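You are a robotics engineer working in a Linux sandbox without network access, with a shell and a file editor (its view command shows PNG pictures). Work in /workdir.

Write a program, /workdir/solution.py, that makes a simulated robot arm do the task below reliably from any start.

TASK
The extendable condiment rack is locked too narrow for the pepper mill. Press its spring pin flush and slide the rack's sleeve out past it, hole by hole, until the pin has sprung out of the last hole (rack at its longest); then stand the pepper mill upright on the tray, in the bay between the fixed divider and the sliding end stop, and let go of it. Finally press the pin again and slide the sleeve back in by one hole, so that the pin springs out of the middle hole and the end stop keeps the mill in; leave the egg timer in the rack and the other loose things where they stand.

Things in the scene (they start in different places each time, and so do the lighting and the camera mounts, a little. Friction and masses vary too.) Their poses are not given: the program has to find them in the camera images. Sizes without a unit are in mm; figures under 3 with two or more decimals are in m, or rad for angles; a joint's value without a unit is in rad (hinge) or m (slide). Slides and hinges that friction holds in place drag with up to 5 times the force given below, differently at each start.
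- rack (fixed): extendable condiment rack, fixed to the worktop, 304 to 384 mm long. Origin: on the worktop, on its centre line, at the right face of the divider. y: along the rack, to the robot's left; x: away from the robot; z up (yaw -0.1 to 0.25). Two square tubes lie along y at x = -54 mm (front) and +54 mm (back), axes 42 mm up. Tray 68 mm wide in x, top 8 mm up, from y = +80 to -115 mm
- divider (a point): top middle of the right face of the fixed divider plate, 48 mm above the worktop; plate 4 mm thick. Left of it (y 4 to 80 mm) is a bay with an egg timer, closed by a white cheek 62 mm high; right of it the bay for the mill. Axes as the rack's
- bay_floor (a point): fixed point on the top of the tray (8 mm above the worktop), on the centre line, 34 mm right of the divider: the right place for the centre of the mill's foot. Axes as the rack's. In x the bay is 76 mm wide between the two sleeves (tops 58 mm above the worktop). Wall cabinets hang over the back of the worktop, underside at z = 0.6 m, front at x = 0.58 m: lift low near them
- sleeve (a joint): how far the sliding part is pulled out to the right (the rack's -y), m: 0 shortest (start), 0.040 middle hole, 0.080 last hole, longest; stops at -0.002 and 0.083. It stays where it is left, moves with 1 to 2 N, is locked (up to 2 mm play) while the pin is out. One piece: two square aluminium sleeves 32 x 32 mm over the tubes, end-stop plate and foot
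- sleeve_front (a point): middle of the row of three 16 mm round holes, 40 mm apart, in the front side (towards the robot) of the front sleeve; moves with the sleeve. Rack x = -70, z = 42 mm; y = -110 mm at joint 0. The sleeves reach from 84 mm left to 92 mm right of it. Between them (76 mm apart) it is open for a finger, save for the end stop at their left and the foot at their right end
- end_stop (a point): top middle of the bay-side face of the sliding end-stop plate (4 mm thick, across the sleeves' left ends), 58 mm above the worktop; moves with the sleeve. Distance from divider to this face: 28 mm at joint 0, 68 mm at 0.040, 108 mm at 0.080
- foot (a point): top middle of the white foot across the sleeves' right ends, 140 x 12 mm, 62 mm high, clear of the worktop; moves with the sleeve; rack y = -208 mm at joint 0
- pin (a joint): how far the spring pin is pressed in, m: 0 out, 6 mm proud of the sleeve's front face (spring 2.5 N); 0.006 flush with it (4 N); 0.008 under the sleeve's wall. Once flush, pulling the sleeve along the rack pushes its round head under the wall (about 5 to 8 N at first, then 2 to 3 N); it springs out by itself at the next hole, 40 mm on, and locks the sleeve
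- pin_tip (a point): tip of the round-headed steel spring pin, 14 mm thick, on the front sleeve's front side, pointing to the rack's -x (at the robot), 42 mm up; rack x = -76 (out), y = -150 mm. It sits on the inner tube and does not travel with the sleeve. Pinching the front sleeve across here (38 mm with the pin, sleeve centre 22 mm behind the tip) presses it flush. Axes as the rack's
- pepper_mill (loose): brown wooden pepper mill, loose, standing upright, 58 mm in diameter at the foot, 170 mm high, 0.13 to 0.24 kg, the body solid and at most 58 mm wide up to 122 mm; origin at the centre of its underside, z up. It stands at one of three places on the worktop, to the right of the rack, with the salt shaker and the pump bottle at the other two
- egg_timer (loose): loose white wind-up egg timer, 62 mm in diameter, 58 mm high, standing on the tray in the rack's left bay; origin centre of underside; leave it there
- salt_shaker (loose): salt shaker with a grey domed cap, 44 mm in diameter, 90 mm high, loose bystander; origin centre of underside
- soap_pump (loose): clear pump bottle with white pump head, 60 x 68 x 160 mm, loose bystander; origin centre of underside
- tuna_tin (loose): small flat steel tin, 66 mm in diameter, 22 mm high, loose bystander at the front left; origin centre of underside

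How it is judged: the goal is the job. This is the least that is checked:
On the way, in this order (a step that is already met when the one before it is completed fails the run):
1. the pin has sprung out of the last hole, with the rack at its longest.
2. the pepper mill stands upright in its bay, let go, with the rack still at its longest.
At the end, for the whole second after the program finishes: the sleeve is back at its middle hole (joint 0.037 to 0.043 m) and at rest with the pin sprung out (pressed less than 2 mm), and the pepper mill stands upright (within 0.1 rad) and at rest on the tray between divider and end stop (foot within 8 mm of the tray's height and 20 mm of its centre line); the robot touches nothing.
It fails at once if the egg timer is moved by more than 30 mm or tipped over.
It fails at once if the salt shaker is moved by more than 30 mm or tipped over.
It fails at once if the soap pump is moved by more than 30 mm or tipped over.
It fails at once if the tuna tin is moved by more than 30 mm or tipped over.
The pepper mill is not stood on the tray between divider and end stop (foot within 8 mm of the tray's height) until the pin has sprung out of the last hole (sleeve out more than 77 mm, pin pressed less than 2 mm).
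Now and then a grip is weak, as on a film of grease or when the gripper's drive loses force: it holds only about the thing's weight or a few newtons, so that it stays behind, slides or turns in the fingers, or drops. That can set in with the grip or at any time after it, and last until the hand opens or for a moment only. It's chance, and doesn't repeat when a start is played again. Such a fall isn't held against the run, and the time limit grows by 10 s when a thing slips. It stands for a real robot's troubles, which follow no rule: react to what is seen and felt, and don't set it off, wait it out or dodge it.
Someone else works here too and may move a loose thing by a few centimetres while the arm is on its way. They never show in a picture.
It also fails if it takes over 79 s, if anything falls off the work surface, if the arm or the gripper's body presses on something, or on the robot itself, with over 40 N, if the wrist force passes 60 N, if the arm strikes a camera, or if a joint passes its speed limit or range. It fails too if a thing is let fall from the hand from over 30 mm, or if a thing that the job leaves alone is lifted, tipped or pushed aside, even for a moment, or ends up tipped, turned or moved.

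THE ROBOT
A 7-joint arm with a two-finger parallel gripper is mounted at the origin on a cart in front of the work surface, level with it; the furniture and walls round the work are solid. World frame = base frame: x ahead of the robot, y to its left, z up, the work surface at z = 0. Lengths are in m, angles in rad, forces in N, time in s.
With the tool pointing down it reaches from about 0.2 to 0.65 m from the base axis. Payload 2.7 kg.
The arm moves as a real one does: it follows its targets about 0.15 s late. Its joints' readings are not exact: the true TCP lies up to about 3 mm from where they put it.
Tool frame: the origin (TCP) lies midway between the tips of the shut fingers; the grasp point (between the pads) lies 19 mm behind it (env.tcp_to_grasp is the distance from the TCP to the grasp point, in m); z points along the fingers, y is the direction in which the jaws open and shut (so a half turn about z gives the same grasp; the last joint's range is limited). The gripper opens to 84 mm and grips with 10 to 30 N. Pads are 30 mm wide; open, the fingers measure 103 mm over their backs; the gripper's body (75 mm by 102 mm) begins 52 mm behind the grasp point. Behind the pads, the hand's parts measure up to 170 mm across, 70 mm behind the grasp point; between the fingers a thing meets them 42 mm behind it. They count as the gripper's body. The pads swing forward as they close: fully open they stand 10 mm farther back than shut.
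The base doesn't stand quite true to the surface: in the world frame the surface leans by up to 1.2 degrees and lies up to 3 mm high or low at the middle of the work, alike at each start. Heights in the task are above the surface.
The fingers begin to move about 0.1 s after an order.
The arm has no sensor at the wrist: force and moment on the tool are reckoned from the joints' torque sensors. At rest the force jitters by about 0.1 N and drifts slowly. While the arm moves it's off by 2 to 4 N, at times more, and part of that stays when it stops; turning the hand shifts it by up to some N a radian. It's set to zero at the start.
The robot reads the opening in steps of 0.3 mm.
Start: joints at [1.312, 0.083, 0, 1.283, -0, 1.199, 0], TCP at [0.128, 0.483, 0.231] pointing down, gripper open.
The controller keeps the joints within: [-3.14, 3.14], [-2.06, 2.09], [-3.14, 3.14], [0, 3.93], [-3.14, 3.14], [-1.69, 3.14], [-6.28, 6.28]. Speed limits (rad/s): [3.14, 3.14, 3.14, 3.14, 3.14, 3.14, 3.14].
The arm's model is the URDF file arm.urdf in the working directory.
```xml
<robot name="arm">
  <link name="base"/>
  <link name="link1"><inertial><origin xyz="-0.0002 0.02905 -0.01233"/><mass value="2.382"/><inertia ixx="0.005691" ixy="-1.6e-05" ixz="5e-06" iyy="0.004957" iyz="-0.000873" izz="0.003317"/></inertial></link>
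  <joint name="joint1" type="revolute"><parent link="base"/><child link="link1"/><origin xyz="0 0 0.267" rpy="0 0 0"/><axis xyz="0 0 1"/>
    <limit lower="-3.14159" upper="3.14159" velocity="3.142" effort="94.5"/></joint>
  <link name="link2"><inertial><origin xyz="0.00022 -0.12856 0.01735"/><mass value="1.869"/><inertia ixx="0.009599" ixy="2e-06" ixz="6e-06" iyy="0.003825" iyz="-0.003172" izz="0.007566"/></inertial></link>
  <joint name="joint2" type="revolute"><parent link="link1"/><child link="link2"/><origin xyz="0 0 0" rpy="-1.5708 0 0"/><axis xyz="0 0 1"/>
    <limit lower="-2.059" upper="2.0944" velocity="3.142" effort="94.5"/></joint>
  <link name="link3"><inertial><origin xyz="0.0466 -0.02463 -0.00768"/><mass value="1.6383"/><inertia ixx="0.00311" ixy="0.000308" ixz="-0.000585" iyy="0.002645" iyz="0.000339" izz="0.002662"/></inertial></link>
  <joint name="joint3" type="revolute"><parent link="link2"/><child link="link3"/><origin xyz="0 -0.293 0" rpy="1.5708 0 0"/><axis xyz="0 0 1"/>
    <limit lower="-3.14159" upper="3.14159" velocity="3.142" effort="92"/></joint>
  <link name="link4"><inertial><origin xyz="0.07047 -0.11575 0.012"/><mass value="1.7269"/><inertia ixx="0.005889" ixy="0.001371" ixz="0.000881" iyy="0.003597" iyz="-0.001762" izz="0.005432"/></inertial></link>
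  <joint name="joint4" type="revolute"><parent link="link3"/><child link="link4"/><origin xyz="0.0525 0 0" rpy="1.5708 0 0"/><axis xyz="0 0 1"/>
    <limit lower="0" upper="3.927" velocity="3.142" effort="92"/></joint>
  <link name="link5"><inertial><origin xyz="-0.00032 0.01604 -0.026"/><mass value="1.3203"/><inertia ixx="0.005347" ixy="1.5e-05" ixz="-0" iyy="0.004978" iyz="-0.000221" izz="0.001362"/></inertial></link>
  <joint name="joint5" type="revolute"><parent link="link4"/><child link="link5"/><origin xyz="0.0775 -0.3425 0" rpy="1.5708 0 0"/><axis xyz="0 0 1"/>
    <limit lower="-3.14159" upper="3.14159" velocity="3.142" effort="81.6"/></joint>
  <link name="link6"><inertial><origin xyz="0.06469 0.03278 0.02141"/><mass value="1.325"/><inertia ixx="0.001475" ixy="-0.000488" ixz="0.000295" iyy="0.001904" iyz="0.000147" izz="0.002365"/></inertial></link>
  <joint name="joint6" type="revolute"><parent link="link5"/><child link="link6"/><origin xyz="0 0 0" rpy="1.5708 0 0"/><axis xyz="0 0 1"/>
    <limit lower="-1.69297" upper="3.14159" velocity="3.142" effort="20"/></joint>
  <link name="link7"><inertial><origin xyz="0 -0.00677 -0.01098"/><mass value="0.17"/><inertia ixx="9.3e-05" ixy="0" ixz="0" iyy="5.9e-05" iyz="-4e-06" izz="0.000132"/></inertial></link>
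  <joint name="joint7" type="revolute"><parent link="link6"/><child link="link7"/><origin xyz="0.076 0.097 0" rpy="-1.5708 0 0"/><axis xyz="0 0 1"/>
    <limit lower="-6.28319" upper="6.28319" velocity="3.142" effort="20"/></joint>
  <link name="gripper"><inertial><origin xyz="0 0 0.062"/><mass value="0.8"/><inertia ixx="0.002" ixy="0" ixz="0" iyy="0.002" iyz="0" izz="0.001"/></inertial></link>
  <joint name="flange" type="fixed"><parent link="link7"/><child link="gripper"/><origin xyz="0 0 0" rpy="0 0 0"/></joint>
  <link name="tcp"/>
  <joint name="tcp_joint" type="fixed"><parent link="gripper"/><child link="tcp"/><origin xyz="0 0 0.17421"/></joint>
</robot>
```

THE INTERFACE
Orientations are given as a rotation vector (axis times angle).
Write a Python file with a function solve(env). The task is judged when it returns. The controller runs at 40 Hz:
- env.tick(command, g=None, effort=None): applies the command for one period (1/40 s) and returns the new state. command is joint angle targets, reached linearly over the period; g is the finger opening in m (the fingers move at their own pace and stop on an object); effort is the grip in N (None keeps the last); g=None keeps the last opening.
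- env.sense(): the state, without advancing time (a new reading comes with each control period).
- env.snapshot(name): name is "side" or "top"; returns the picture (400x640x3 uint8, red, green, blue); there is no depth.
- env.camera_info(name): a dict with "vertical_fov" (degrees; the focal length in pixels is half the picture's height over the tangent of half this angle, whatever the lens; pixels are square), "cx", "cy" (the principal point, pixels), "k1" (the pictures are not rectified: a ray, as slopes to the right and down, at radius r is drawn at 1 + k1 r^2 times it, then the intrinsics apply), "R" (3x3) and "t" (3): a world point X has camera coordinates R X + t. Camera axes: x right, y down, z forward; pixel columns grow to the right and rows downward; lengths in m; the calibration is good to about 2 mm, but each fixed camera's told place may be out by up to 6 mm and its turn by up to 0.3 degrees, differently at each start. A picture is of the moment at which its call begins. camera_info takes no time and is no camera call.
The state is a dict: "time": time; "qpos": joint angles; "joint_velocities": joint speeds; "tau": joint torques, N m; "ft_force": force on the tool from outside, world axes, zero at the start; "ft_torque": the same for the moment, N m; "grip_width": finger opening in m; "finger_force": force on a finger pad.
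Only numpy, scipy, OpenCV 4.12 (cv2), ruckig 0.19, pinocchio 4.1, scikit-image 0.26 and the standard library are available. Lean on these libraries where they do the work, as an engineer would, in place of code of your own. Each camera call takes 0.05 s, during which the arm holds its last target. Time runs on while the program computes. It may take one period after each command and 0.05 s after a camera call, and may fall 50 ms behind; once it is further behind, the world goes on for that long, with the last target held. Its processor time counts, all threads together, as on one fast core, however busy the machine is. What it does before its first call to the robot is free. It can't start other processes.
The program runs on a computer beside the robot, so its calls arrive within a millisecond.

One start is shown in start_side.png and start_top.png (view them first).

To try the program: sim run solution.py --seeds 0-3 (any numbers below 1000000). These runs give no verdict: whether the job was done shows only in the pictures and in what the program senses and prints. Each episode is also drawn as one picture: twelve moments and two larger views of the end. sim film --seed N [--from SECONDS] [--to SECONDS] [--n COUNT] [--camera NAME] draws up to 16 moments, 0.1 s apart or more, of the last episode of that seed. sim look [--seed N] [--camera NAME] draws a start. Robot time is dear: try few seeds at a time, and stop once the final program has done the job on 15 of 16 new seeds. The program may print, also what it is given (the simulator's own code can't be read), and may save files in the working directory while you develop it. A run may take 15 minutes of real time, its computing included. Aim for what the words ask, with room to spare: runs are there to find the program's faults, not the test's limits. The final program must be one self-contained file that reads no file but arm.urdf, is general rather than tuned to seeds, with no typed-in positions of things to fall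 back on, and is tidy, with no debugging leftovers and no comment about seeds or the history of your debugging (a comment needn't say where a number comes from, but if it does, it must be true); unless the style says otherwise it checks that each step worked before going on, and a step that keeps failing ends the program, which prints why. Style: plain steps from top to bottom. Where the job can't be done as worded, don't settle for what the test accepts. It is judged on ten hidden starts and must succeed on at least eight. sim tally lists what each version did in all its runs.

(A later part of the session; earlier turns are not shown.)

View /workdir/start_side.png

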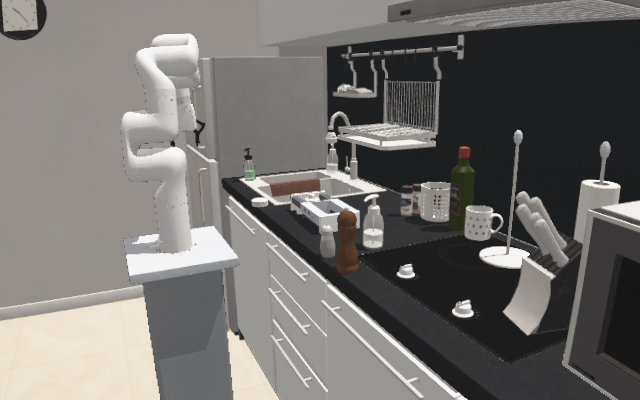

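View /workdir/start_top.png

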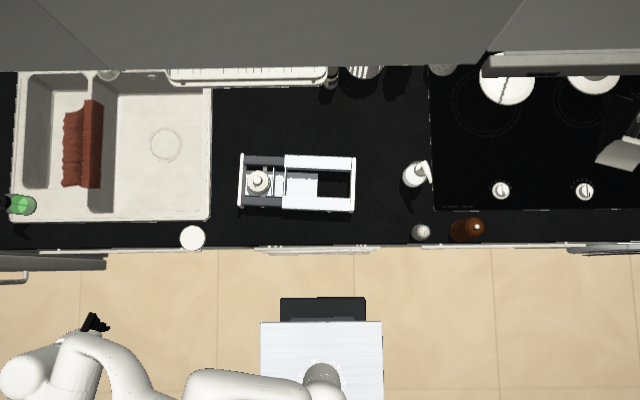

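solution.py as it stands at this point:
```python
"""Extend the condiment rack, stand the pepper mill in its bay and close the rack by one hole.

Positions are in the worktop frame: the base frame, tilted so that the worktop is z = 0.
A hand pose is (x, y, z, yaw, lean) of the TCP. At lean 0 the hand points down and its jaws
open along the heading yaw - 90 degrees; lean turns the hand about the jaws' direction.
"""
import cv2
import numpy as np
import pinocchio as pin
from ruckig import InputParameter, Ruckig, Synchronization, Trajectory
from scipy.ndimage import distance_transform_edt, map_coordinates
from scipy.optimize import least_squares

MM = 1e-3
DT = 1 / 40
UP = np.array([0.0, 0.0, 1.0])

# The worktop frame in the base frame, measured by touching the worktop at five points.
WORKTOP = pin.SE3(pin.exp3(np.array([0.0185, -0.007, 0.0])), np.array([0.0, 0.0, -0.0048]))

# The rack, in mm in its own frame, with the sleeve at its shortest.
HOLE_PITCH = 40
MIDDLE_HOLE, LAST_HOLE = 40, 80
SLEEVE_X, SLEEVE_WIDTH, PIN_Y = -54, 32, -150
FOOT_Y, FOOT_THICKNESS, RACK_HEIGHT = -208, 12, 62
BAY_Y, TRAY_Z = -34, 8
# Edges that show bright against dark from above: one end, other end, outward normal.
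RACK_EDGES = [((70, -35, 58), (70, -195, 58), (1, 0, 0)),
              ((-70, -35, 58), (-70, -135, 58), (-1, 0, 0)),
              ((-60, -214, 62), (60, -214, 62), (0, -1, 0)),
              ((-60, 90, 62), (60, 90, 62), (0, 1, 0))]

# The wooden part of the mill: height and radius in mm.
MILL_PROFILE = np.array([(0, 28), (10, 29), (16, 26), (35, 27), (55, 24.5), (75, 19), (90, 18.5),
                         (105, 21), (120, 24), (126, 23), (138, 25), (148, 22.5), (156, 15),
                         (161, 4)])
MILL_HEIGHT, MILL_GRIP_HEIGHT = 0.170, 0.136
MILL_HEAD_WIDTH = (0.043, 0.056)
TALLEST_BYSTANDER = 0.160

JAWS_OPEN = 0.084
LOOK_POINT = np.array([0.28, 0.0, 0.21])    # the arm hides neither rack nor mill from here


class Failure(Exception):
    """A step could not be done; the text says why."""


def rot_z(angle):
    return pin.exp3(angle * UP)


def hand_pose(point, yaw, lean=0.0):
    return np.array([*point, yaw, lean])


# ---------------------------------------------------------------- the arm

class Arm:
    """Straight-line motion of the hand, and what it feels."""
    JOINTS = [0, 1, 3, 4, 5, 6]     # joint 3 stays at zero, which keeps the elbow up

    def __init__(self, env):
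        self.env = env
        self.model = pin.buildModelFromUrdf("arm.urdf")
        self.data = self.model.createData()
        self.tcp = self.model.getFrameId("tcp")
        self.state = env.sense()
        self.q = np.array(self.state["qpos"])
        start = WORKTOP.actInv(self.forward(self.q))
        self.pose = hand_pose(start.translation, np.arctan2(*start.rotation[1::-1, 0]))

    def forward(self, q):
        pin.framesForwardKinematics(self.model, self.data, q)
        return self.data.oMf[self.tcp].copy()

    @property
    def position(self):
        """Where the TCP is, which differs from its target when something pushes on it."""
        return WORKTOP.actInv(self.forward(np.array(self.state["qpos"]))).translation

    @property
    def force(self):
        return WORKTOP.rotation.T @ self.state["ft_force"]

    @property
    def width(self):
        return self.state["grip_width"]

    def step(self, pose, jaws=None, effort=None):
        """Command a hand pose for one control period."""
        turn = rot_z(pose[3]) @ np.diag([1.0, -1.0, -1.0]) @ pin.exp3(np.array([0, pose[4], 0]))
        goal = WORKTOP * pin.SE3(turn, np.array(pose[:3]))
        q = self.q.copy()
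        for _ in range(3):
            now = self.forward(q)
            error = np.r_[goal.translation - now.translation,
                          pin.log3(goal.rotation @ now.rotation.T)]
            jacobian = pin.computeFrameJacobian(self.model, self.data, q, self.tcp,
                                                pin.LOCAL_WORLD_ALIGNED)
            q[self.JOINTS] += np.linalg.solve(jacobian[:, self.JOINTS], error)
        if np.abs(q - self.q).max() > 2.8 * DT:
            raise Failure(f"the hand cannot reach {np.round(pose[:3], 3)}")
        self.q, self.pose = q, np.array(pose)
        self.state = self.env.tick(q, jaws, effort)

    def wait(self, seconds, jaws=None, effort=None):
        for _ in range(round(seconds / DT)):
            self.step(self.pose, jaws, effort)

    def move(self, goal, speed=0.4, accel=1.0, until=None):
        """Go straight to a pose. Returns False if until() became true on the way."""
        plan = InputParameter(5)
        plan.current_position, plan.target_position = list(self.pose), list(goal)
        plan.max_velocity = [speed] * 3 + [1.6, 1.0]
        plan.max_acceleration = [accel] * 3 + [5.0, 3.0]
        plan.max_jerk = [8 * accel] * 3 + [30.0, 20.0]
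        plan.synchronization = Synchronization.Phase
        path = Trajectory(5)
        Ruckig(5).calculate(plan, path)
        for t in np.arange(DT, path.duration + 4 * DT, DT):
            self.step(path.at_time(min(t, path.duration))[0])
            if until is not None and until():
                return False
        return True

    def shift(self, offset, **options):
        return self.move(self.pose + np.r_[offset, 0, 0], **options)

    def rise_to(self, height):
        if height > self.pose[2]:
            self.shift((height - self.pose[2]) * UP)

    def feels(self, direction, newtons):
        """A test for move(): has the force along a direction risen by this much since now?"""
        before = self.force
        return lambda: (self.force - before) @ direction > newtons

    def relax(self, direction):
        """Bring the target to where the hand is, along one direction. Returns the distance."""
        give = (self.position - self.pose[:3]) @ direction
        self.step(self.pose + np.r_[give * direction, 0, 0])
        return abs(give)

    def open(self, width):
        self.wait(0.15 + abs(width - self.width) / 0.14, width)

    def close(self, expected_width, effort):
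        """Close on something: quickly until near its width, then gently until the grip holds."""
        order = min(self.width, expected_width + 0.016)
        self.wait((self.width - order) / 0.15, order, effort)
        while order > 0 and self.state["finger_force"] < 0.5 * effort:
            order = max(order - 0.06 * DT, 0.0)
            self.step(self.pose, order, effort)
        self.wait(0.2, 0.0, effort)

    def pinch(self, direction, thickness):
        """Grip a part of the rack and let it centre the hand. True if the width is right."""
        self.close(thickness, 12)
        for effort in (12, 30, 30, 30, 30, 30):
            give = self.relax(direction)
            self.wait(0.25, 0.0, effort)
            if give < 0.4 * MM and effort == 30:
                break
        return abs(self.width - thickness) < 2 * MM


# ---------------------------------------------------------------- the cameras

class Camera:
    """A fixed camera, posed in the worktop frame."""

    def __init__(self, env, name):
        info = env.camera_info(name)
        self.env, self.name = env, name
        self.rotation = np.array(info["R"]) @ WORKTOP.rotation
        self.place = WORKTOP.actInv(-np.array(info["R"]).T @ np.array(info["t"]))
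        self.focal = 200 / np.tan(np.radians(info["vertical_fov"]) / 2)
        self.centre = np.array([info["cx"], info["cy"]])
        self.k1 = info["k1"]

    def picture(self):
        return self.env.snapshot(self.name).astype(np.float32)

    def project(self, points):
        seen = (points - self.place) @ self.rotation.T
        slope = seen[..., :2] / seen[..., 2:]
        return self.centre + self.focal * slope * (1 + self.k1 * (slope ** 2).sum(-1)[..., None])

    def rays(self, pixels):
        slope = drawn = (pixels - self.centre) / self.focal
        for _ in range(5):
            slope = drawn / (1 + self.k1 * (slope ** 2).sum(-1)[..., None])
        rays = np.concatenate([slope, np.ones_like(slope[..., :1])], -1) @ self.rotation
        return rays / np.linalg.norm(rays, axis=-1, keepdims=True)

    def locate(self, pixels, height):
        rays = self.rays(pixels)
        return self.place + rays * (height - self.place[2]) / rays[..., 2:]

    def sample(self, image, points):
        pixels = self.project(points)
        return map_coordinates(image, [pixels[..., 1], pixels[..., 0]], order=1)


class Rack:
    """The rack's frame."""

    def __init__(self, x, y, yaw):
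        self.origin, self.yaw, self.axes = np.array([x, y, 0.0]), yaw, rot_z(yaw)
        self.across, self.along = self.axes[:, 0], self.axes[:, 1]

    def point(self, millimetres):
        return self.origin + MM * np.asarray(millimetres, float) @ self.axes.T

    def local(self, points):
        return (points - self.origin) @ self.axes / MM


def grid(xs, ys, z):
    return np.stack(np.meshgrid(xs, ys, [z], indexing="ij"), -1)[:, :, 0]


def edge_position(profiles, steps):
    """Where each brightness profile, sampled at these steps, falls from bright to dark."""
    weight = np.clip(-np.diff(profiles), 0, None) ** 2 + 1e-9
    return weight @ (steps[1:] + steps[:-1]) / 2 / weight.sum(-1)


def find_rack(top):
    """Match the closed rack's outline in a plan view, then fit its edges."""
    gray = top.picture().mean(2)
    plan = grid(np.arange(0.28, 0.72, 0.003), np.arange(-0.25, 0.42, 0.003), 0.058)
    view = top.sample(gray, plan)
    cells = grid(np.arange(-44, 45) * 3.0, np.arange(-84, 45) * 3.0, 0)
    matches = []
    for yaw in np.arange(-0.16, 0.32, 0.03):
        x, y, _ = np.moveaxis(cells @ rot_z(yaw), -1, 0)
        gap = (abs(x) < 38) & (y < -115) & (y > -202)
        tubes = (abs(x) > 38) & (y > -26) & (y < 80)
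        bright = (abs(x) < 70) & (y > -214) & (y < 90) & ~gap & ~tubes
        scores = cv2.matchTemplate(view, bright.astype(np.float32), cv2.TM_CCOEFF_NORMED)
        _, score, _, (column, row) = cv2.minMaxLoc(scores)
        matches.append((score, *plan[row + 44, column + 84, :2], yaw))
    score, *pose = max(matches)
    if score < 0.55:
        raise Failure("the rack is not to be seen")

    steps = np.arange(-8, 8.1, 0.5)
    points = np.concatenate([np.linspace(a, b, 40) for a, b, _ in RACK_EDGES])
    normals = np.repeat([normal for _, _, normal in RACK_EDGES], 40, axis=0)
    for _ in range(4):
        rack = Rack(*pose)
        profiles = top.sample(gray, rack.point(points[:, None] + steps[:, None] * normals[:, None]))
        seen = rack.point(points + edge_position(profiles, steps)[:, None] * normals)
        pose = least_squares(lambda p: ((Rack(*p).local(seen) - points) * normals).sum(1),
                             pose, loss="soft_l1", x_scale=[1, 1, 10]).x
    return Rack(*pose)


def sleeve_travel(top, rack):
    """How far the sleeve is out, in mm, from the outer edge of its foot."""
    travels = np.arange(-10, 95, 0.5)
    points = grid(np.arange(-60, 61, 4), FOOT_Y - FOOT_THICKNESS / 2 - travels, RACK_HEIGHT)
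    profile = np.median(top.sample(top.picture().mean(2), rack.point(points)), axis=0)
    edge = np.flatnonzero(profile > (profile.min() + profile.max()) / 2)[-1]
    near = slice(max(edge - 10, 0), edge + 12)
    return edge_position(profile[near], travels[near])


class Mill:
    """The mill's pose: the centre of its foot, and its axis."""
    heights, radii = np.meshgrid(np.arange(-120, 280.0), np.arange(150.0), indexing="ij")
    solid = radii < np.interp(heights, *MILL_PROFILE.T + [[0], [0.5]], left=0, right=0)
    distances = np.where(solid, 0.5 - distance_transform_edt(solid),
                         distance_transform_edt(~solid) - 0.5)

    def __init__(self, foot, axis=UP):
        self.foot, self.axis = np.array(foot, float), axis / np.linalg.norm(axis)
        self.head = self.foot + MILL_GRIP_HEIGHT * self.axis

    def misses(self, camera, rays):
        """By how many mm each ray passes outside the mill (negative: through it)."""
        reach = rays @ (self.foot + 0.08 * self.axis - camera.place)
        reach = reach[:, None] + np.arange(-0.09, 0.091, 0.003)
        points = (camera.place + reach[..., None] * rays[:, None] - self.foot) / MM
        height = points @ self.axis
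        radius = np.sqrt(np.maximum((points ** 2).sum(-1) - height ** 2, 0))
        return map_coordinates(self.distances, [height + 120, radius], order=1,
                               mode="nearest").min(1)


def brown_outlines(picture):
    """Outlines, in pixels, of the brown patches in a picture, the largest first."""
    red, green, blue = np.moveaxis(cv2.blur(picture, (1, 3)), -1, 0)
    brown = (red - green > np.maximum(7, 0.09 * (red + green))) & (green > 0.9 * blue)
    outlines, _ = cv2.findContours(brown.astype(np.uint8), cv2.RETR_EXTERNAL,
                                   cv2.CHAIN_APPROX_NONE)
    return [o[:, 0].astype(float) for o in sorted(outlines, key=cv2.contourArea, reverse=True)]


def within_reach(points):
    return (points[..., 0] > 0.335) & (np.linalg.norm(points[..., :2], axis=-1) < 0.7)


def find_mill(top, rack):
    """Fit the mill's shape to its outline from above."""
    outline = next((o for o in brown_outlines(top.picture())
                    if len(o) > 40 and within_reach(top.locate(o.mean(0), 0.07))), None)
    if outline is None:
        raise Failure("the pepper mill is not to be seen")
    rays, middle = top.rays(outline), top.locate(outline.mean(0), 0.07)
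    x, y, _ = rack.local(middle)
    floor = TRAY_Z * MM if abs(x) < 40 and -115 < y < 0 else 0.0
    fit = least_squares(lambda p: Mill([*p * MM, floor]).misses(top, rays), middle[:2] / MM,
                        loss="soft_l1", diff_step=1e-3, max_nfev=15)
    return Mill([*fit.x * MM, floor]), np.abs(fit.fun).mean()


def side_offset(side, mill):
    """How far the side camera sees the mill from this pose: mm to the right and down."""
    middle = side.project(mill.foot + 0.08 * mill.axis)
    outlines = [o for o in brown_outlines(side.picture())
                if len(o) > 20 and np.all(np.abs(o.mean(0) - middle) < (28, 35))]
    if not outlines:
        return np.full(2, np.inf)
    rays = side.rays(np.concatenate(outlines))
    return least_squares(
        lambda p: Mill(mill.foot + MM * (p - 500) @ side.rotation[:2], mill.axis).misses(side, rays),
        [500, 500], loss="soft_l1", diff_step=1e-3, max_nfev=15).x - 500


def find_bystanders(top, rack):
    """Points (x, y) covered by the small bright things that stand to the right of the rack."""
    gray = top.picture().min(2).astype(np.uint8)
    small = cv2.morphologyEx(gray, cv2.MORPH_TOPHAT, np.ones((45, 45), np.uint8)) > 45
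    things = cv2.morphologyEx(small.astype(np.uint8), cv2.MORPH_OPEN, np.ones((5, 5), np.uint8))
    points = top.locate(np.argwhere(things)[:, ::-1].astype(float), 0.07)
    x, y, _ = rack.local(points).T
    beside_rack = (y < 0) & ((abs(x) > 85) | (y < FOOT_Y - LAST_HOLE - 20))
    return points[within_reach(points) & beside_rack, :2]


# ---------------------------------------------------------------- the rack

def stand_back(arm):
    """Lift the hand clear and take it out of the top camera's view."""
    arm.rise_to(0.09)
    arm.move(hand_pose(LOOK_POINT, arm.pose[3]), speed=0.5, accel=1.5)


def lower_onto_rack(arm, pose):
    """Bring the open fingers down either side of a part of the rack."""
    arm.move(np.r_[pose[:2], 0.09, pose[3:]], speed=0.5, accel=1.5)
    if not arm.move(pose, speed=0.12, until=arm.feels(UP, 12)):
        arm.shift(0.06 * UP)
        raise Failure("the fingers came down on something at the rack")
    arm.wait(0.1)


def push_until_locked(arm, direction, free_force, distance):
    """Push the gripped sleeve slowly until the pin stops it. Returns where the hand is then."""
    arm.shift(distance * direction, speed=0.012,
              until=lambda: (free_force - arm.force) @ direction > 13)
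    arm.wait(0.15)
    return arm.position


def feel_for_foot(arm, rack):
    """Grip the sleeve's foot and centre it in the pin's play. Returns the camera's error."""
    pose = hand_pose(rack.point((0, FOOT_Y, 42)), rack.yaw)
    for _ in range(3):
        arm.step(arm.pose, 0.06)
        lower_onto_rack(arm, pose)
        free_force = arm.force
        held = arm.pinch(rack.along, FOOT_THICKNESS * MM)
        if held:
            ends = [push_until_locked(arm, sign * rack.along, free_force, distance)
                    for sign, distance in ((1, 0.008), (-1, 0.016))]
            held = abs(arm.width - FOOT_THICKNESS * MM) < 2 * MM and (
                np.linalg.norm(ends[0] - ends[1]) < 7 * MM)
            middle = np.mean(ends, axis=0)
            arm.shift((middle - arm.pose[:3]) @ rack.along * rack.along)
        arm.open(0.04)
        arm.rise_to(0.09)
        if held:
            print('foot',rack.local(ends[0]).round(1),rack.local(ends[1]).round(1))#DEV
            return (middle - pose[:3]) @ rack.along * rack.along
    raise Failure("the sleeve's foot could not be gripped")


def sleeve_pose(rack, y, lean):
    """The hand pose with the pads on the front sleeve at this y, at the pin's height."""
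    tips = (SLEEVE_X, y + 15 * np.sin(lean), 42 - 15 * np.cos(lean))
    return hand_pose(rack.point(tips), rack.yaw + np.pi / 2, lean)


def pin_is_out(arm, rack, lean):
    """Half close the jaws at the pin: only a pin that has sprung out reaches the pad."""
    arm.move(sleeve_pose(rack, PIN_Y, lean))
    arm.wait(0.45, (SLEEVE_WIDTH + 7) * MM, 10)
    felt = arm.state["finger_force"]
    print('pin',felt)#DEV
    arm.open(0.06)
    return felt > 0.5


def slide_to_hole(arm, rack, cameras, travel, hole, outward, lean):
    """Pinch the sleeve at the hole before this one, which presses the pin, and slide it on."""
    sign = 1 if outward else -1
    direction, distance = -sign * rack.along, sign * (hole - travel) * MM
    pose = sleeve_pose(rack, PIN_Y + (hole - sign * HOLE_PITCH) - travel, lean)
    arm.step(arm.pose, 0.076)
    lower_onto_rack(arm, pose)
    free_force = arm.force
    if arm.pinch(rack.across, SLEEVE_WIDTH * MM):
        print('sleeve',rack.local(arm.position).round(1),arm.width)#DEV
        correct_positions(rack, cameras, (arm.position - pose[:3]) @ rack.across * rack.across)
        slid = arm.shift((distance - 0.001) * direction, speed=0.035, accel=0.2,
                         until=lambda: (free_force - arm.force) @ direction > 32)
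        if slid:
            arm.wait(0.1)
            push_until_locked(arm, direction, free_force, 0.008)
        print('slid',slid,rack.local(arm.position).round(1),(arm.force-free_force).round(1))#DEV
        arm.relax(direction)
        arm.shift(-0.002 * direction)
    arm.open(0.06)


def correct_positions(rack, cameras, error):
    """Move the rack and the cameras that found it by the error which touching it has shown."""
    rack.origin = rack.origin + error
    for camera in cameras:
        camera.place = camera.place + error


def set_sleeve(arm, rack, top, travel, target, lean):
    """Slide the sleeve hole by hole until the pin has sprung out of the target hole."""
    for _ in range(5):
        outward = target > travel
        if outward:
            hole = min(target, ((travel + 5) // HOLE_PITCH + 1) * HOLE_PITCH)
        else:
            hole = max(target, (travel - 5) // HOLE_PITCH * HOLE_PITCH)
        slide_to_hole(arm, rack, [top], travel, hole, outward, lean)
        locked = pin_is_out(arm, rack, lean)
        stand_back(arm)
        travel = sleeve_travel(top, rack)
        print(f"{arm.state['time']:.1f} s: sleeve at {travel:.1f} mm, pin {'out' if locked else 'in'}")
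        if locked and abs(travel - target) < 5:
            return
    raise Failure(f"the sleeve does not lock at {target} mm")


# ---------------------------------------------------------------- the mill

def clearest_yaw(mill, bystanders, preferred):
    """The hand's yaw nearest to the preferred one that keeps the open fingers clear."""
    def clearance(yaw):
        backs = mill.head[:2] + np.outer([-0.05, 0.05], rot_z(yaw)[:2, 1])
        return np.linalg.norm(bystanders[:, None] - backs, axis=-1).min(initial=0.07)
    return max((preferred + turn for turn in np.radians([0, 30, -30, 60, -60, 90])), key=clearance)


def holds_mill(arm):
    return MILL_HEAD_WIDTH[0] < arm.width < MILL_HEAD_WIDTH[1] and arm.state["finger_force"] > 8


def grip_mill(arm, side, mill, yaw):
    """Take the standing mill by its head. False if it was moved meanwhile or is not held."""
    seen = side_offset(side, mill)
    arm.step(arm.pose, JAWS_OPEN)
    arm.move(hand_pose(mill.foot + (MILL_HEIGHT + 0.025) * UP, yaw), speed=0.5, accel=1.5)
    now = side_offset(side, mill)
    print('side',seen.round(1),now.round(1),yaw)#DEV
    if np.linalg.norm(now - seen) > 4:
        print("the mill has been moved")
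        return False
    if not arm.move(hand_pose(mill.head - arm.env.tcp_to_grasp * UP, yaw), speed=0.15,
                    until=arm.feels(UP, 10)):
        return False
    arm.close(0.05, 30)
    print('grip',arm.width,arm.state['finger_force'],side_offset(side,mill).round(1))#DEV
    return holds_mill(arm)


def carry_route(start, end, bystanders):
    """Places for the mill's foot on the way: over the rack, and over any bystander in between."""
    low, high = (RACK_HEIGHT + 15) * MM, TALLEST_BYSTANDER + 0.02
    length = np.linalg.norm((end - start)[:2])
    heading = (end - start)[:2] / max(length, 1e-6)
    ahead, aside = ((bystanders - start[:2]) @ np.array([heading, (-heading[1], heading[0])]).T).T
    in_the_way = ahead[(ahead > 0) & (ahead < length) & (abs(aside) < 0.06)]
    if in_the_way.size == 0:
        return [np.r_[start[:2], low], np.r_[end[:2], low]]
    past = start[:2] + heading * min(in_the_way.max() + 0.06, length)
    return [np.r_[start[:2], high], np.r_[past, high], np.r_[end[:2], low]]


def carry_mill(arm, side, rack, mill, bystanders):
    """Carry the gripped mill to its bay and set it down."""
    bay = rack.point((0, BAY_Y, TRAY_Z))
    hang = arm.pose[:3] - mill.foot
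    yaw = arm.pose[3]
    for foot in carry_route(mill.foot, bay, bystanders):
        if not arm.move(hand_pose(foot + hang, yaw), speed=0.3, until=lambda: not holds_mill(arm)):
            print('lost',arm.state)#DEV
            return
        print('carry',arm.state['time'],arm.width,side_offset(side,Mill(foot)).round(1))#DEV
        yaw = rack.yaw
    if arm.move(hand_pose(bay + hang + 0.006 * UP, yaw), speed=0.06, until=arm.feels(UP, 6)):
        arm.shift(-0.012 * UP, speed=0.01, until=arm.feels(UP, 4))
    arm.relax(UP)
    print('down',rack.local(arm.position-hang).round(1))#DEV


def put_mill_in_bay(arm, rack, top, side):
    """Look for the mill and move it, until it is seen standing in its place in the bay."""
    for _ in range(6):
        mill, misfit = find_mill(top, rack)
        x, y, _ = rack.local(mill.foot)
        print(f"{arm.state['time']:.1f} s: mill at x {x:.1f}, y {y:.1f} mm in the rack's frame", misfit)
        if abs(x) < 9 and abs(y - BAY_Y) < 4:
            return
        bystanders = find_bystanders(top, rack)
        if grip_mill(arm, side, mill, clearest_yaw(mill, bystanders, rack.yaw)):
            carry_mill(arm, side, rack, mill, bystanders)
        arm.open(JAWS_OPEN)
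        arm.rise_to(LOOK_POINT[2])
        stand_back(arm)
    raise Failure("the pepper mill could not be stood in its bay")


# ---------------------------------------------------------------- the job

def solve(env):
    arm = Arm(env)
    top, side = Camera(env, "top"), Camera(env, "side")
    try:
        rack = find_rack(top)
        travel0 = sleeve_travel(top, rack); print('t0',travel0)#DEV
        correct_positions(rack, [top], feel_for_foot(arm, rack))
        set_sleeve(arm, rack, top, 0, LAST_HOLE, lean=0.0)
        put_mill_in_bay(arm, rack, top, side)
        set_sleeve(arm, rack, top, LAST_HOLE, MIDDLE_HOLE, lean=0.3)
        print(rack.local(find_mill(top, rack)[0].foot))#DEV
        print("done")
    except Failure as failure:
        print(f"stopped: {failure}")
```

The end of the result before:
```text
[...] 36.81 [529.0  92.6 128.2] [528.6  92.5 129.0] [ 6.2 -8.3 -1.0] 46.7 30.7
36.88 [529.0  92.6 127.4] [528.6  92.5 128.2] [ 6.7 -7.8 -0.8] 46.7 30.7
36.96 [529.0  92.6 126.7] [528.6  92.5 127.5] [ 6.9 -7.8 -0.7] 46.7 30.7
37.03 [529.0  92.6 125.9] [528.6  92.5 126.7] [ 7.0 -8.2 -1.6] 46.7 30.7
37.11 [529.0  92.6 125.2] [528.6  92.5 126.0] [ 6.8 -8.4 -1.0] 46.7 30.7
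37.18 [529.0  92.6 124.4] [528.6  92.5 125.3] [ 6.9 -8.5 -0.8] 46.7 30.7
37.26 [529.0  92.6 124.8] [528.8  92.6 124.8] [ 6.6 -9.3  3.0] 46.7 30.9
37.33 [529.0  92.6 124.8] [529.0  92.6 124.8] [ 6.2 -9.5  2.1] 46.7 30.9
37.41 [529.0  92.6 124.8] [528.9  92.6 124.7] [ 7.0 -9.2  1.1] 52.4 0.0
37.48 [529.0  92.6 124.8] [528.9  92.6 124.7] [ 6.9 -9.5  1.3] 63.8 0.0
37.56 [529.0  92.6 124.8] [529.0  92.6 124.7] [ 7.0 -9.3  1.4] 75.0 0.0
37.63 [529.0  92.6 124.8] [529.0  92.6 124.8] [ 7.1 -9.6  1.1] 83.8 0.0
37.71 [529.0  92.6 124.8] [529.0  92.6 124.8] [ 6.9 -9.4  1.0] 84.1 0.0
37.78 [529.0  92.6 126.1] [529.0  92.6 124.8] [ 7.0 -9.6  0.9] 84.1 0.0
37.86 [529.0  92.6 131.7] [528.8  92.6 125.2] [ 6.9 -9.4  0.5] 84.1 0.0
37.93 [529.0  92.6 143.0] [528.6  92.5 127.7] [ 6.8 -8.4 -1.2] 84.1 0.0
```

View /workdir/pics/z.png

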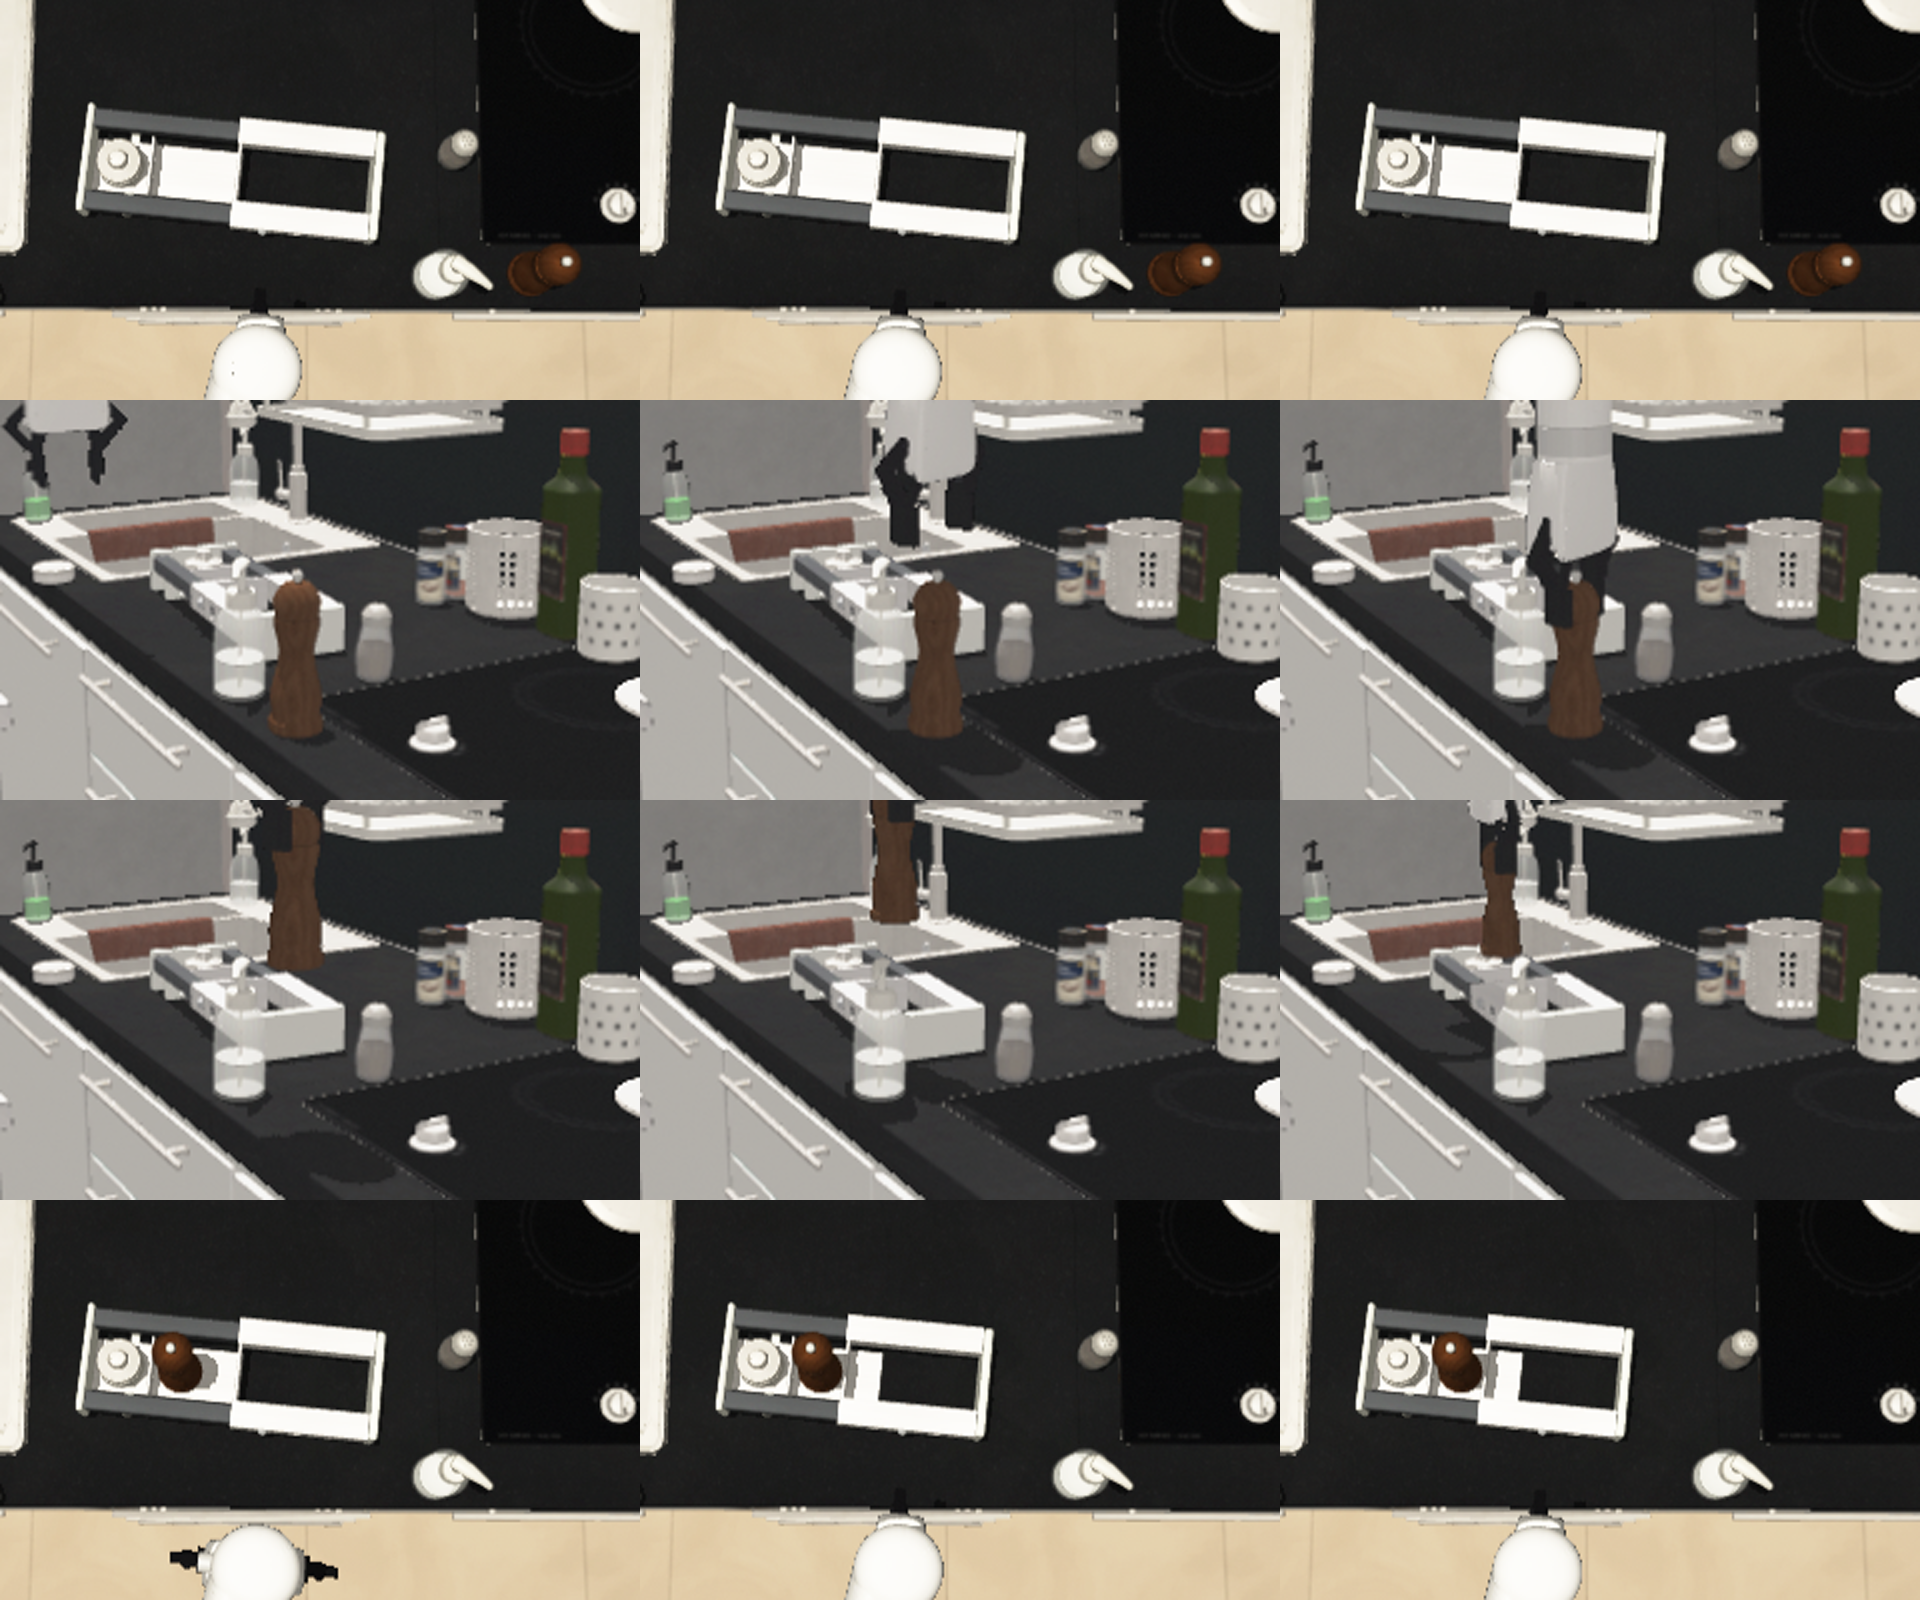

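```bash
cd /workdir; python - <<'E'
s=open('solution.py').read()
def rep(a,b):
    global s
    assert s.count(a)==1,a
    s=s.replace(a,b)
rep('''        give = (self.position - self.pose[:3]) @ direction
        self.step(self.pose + np.r_[give * direction, 0, 0])
        return abs(give)
''','''        give = sum((self.position - self.pose[:3]) @ axis * axis for axis in directions)
        self.step(self.pose + np.r_[give, 0, 0])
        return np.linalg.norm(give)
''')
rep('''def relax(self, direction):
        """Bring the target to where the hand is, along one direction. Returns the distance."""''','''def relax(self, *directions):
        """Bring the target to where the hand is, along these directions. Returns the distance."""''')
rep("give = self.relax(direction)","give = self.relax(direction, UP)")
rep('''    arm.wait(0.15)
    return arm.position
''','''    arm.wait(0.15)
    return arm.position


def ease_off(arm, direction):
    """Draw the gripped sleeve back from the pin, into the middle of its play."""
    locked = arm.position
    arm.relax(direction)
    arm.shift(-0.006 * direction, speed=0.012,
              until=lambda: (locked - arm.position) @ direction > 0.8 * PIN_PLAY * MM)
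    arm.relax(direction)
''')
rep("SLEEVE_X, SLEEVE_WIDTH, PIN_Y = -54, 32, -150","SLEEVE_X, SLEEVE_WIDTH, PIN_Y, PIN_PLAY = -54, 32, -150, 2")
rep('''            middle = np.mean(ends, axis=0)
            arm.shift((middle - arm.pose[:3]) @ rack.along * rack.along)
''','''            ease_off(arm, -rack.along)
''')
rep("return (middle - pose[:3])","return (np.mean(ends, axis=0) - pose[:3])")
rep('''        arm.relax(direction)
        arm.shift(-0.002 * direction)
''','''        ease_off(arm, direction)
''')
a=s.index("def holds_mill"); b=s.index("def grip_mill")
s=s[:a]+'''def grip_is_firm(arm):
    return MILL_HEAD_WIDTH[0] < arm.width < MILL_HEAD_WIDTH[1] and arm.state["finger_force"] > 20


def hand_is_empty(arm):
    return arm.width < 0.02


'''+s[b:]
rep("    print('grip',arm.width,arm.state['finger_force'],side_offset(side,mill).round(1))#DEV\n    return holds_mill(arm)","    print('grip',arm.state['time'],arm.width,arm.state['finger_force'])#DEV\n    return grip_is_firm(arm)")
rep("(RACK_HEIGHT + 15) * MM, TALLEST_BYSTANDER + 0.02","RACK_HEIGHT * MM + 0.025, TALLEST_BYSTANDER + 0.025")
a=s.index("def carry_mill"); b=s.index("def put_mill_in_bay")
s=s[:a]+'''def set_down(arm, pose):
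    """Lower the mill, ever slower, until it rests. False if something stops it far too high."""
    for height, speed in ((0.03, 0.06), (0.004, 0.03), (-0.008, 0.012)):
        touches = arm.feels(UP, 5)
        if arm.pose[2] > pose[2] + height and not arm.move(
                pose + np.r_[height * UP, 0, 0], speed=speed,
                until=lambda: touches() or hand_is_empty(arm)):
            break
    arm.relax(UP)
    print('down',arm.state['time'],((arm.position-pose[:3])/MM).round(1),arm.width)#DEV
    return hand_is_empty(arm) or arm.pose[2] < pose[2] + 0.035


def carry_mill(arm, rack, mill, bystanders):
    """Carry the gripped mill to its bay and set it down, or put it back if that goes wrong."""
    bay = rack.point((0, BAY_Y, TRAY_Z))
    start, hang = arm.pose, arm.pose[:3] - mill.foot
    lift, *onward = carry_route(mill.foot, bay, bystanders)
    route = [hand_pose(lift + hang, start[3])] + [hand_pose(p + hang, rack.yaw) for p in onward]

    def follow(poses):
        return all(arm.move(p, speed=0.3, until=lambda: hand_is_empty(arm)) for p in poses)

    if not arm.move(route[0], speed=0.3, until=lambda: not grip_is_firm(arm)):
        print("the grip on the mill is weak: putting it back")
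        arm.relax(UP)
        set_down(arm, start)
    elif not follow(route[1:]):
        print("the mill has slipped out of the hand")
    else:
        arm.wait(0.1)
        if not set_down(arm, hand_pose(bay + hang, rack.yaw)):
            print("the mill does not go into the bay: putting it back")
            if follow(route[::-1]):
                set_down(arm, start)


'''+s[b:]
rep("carry_mill(arm, side, rack, mill, bystanders)","carry_mill(arm, rack, mill, bystanders)")
open('solution.py','w').write(s)
E
cat > drop.py <<'E'
exec(open('/workdir/dev.py').read().replace('def solve(env):\n    w=W(env)','def solve(env):\n    w=W(env); W.cur=w'))
tick0=W.tick
def tick(s,q,g=None,effort=None):
    if getattr(s,'n',0)>0: s.n-=1; g=.06 if s.n>0 else 0.
    return tick0(s,q,g,effort)
W.tick=tick
step0=Arm.step
def step(a,pose,jaws=None,effort=None):
    w=W.cur
    if not hasattr(w,'n') and a.state['time']>27 and .044<a.width<.05 and pose[2]>.19 and a.state['finger_force']>20:
        if not hasattr(w,'y'): w.y=[-.23,-.12,-.03,.04][int(abs(pose[0])*1e5)%4]; print('drop at',w.y)
        if pose[1]>w.y: w.n=10
    step0(a,pose,jaws,effort)
Arm.step=step
fm0=find_mill
def find_mill(*a):
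    if hasattr(W.cur,'n') and STOP: W.cur.snapshot('top'); W.cur.snapshot('side'); raise Failure('dev')
    return fm0(*a)
STOP=True
E
sim run drop.py --seeds 3-7
```

```text
seed 3: ran (35.39 s, 0.09 s of it while the program computed)
  peaks (forces smoothed over 0.04 s; joint_speed as a share of its limit): {'wrist_N': 20.34, 'joint_speed': 0.6}; upsets: ['pepper_mill was moved 25 mm at 1.5 s']
  printed:
    t0 -0.8940812380214516
    foot [   0.  -201.2   42.2] [ 1.000e-01 -2.052e+02  4.210e+01]
    sleeve [ -53.1 -150.    27.3] 0.031634999999999996
    slid True [ -54.3 -192.1   27.3] [-7.  15.4  9. ]
    pin 1.4418728649616241
    17.9 s: sleeve at 38.5 mm, pin out
    sleeve [ -54.  -148.6   27.3] 0.031634999999999996
    slid True [ -54.3 -191.2   27.3] [-8.7 15.6  9.3]
    pin 1.4433737844228745
    27.4 s: sleeve at 78.6 mm, pin out
    27.4 s: mill at x -157.9, y -351.2 mm in the rack's frame 0.7661424948856723
    side [1.5 6.6] [1.7 7. ] 1.1589421578209382
    grip 30.35 0.046454999999999996 30.419713389692333
    drop at -0.23
    the mill has slipped out of the hand
    stopped: dev
    logs/r18067749.pkl
seed 4: ran (37.49 s, 0.07 s of it while the program computed)
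  peaks (forces smoothed over 0.04 s; joint_speed as a share of its limit): {'wrist_N': 31.67, 'joint_speed': 0.61}
  printed:
    t0 -1.8809285752188667
    foot [  -0.  -205.9   42.2] [   0.  -210.    42.2]
    sleeve [ -46.6 -150.    28.6] 0.031349999999999996
    slid True [ -54.  -192.    28.7] [ 0.8 15.9 -0.1]
    pin 1.464623250067234
    18.2 s: sleeve at 37.8 mm, pin out
    sleeve [ -54.1 -147.8   27.3] 0.031349999999999996
    slid True [ -54.  -190.1   27.3] [ 1.  15.7  2.6]
    pin 1.4528008550405502
    27.8 s: sleeve at 77.6 mm, pin out
    27.8 s: mill at x 15.7, y -393.1 mm in the rack's frame 1.2181346001281081
    side [0.7 5.1] [0.5 7.7] -0.07157883528016419
    grip 31.225 0.047025 30.39443614317861
    drop at 0.04
    down 33.9 [-0.1  0.2 78.9] 0.00912
    stopped: dev
    logs/r18073022.pkl
seed 5: ran (36.33 s)
  peaks (forces smoothed over 0.04 s; joint_speed as a share of its limit): {'wrist_N': 17.74, 'joint_speed': 0.63}
  printed:
    t0 -1.811297831128207
    foot [  -0.  -204.7   42.2] [   0.  -208.6   42.2]
    sleeve [ -51.7 -150.    27.5] 0.031349999999999996
    slid True [ -54.1 -192.    27.5] [-2.4 14.1  3.9]
    pin 1.4482633396983147
    18.3 s: sleeve at 37.5 mm, pin out
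    sleeve [ -54.  -147.6   27.2] 0.031349999999999996
    slid True [ -54.1 -189.8   27.2] [-2.2 15.6  2.7]
    pin 1.444103680551052
    27.9 s: sleeve at 77.6 mm, pin out
    27.9 s: mill at x -169.5, y -399.6 mm in the rack's frame 1.4295572834471026
    side [-3.1 -1.5] [-3.1 -1.3] 1.57393177636782
    grip 30.875 0.047025 30.568779521009652
    drop at -0.12
    the mill has slipped out of the hand
    stopped: dev
    logs/r18074600.pkl
seed 6: ran (36.9 s, 0.05 s of it while the program computed)
  peaks (forces smoothed over 0.04 s; joint_speed as a share of its limit): {'wrist_N': 19.16, 'joint_speed': 0.61}
  printed:
    t0 -0.9775566294114832
    foot [  -0.  -203.9   42.2] [   0.  -207.9   42.1]
    sleeve [ -54.4 -150.1   27.1] 0.031634999999999996
    slid True [ -54.4 -192.    27.2] [-6.4 15.2  8. ]
    pin 1.4365682378411293
    18.0 s: sleeve at 38.7 mm, pin out
    sleeve [ -54.  -148.8   27.2] 0.031634999999999996
    slid True [ -54.5 -191.1   27.2] [-7.9 14.8  8.2]
    pin 1.4389940723776817
    27.5 s: sleeve at 78.7 mm, pin out
    27.5 s: mill at x -19.2, y -381.9 mm in the rack's frame 0.9143514984891813
    side [ 1.7 -1.6] [ 1.8 -1.5] 0.04430124290162794
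    grip 31.0 0.046454999999999996 30.45028960687887
    drop at -0.03
    the mill has slipped out of the hand
    stopped: dev
    logs/r18077080.pkl
seed 7: ran (47.03 s, 0.36 s of it while the program computed)
  peaks (forces smoothed over 0.04 s; joint_speed as a share of its limit): {'wrist_N': 17.0, 'joint_speed': 0.6}
  printed:
    t0 -1.1731396778792371
    foot [   0.  -206.3   42.2] [   0.  -210.5   42.2]
    sleeve [ -55.3 -150.1   27.1] 0.031634999999999996
    slid True [ -54.4 -192.2   27.1] [-4.1 15.   5.4]
    pin 1.4415400475263596
    18.3 s: sleeve at 39.4 mm, pin out
    sleeve [ -54.  -149.5   27.2] 0.031634999999999996
    slid True [ -54.4 -191.8   27.3] [-5.  15.9  3.7]
    pin 1.4444409683346748
    27.9 s: sleeve at 78.7 mm, pin out
    27.9 s: mill at x -123.7, y -420.3 mm in the rack's frame 1.4127035900476512
    side [-7.1  0.9] [-7.1  5.3] 1.0371736034705958
    the mill has been moved
    30.9 s: mill at x -123.7, y -420.3 mm in the rack's frame 1.4127035900476512
    side [-7.1  0.9] [-7.1  5.3] 1.0371736034705958
    the mill has been moved
    33.8 s: mill at x -123.7, y -420.4 mm in the rack's frame 1.4098614634946973
    side [-7.2  1. ] [-7.5  5.9] 1.0371736034705958
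    the mill has been moved
    36.8 s: mill at x -123.8, y -420.2 mm in the rack's frame 1.365306929016415
    side [-7.  1.] [-6.8  5.4] 1.0371736034705958
    the mill has been moved
    39.7 s: mill at x -123.7, y -420.4 mm in the rack's frame 1.4051362482443313
    side [-7.2  1. ] [-7.2  6.6] 1.0371736034705958
    the mill has been moved
    42.7 s: mill at x -123.7, y -420.3 mm in the rack's frame 1.3352337115808255
    side [-7.   0.9] [-7.   6.1] 1.0371736034705958
    the mill has been moved
    stopped: the pepper mill could not be stood in its bay
    logs/r18171448.pkl
seed 3 drawn, picture: /workdir/pics/film_19_3.png
seed 4 drawn, picture: /workdir/pics/film_19_4.png
seed 5 drawn, picture: /workdir/pics/film_19_5.png
seed 6 drawn, picture: /workdir/pics/film_19_6.png
seed 7 drawn, picture: /workdir/pics/film_19_7.png
5 run
```

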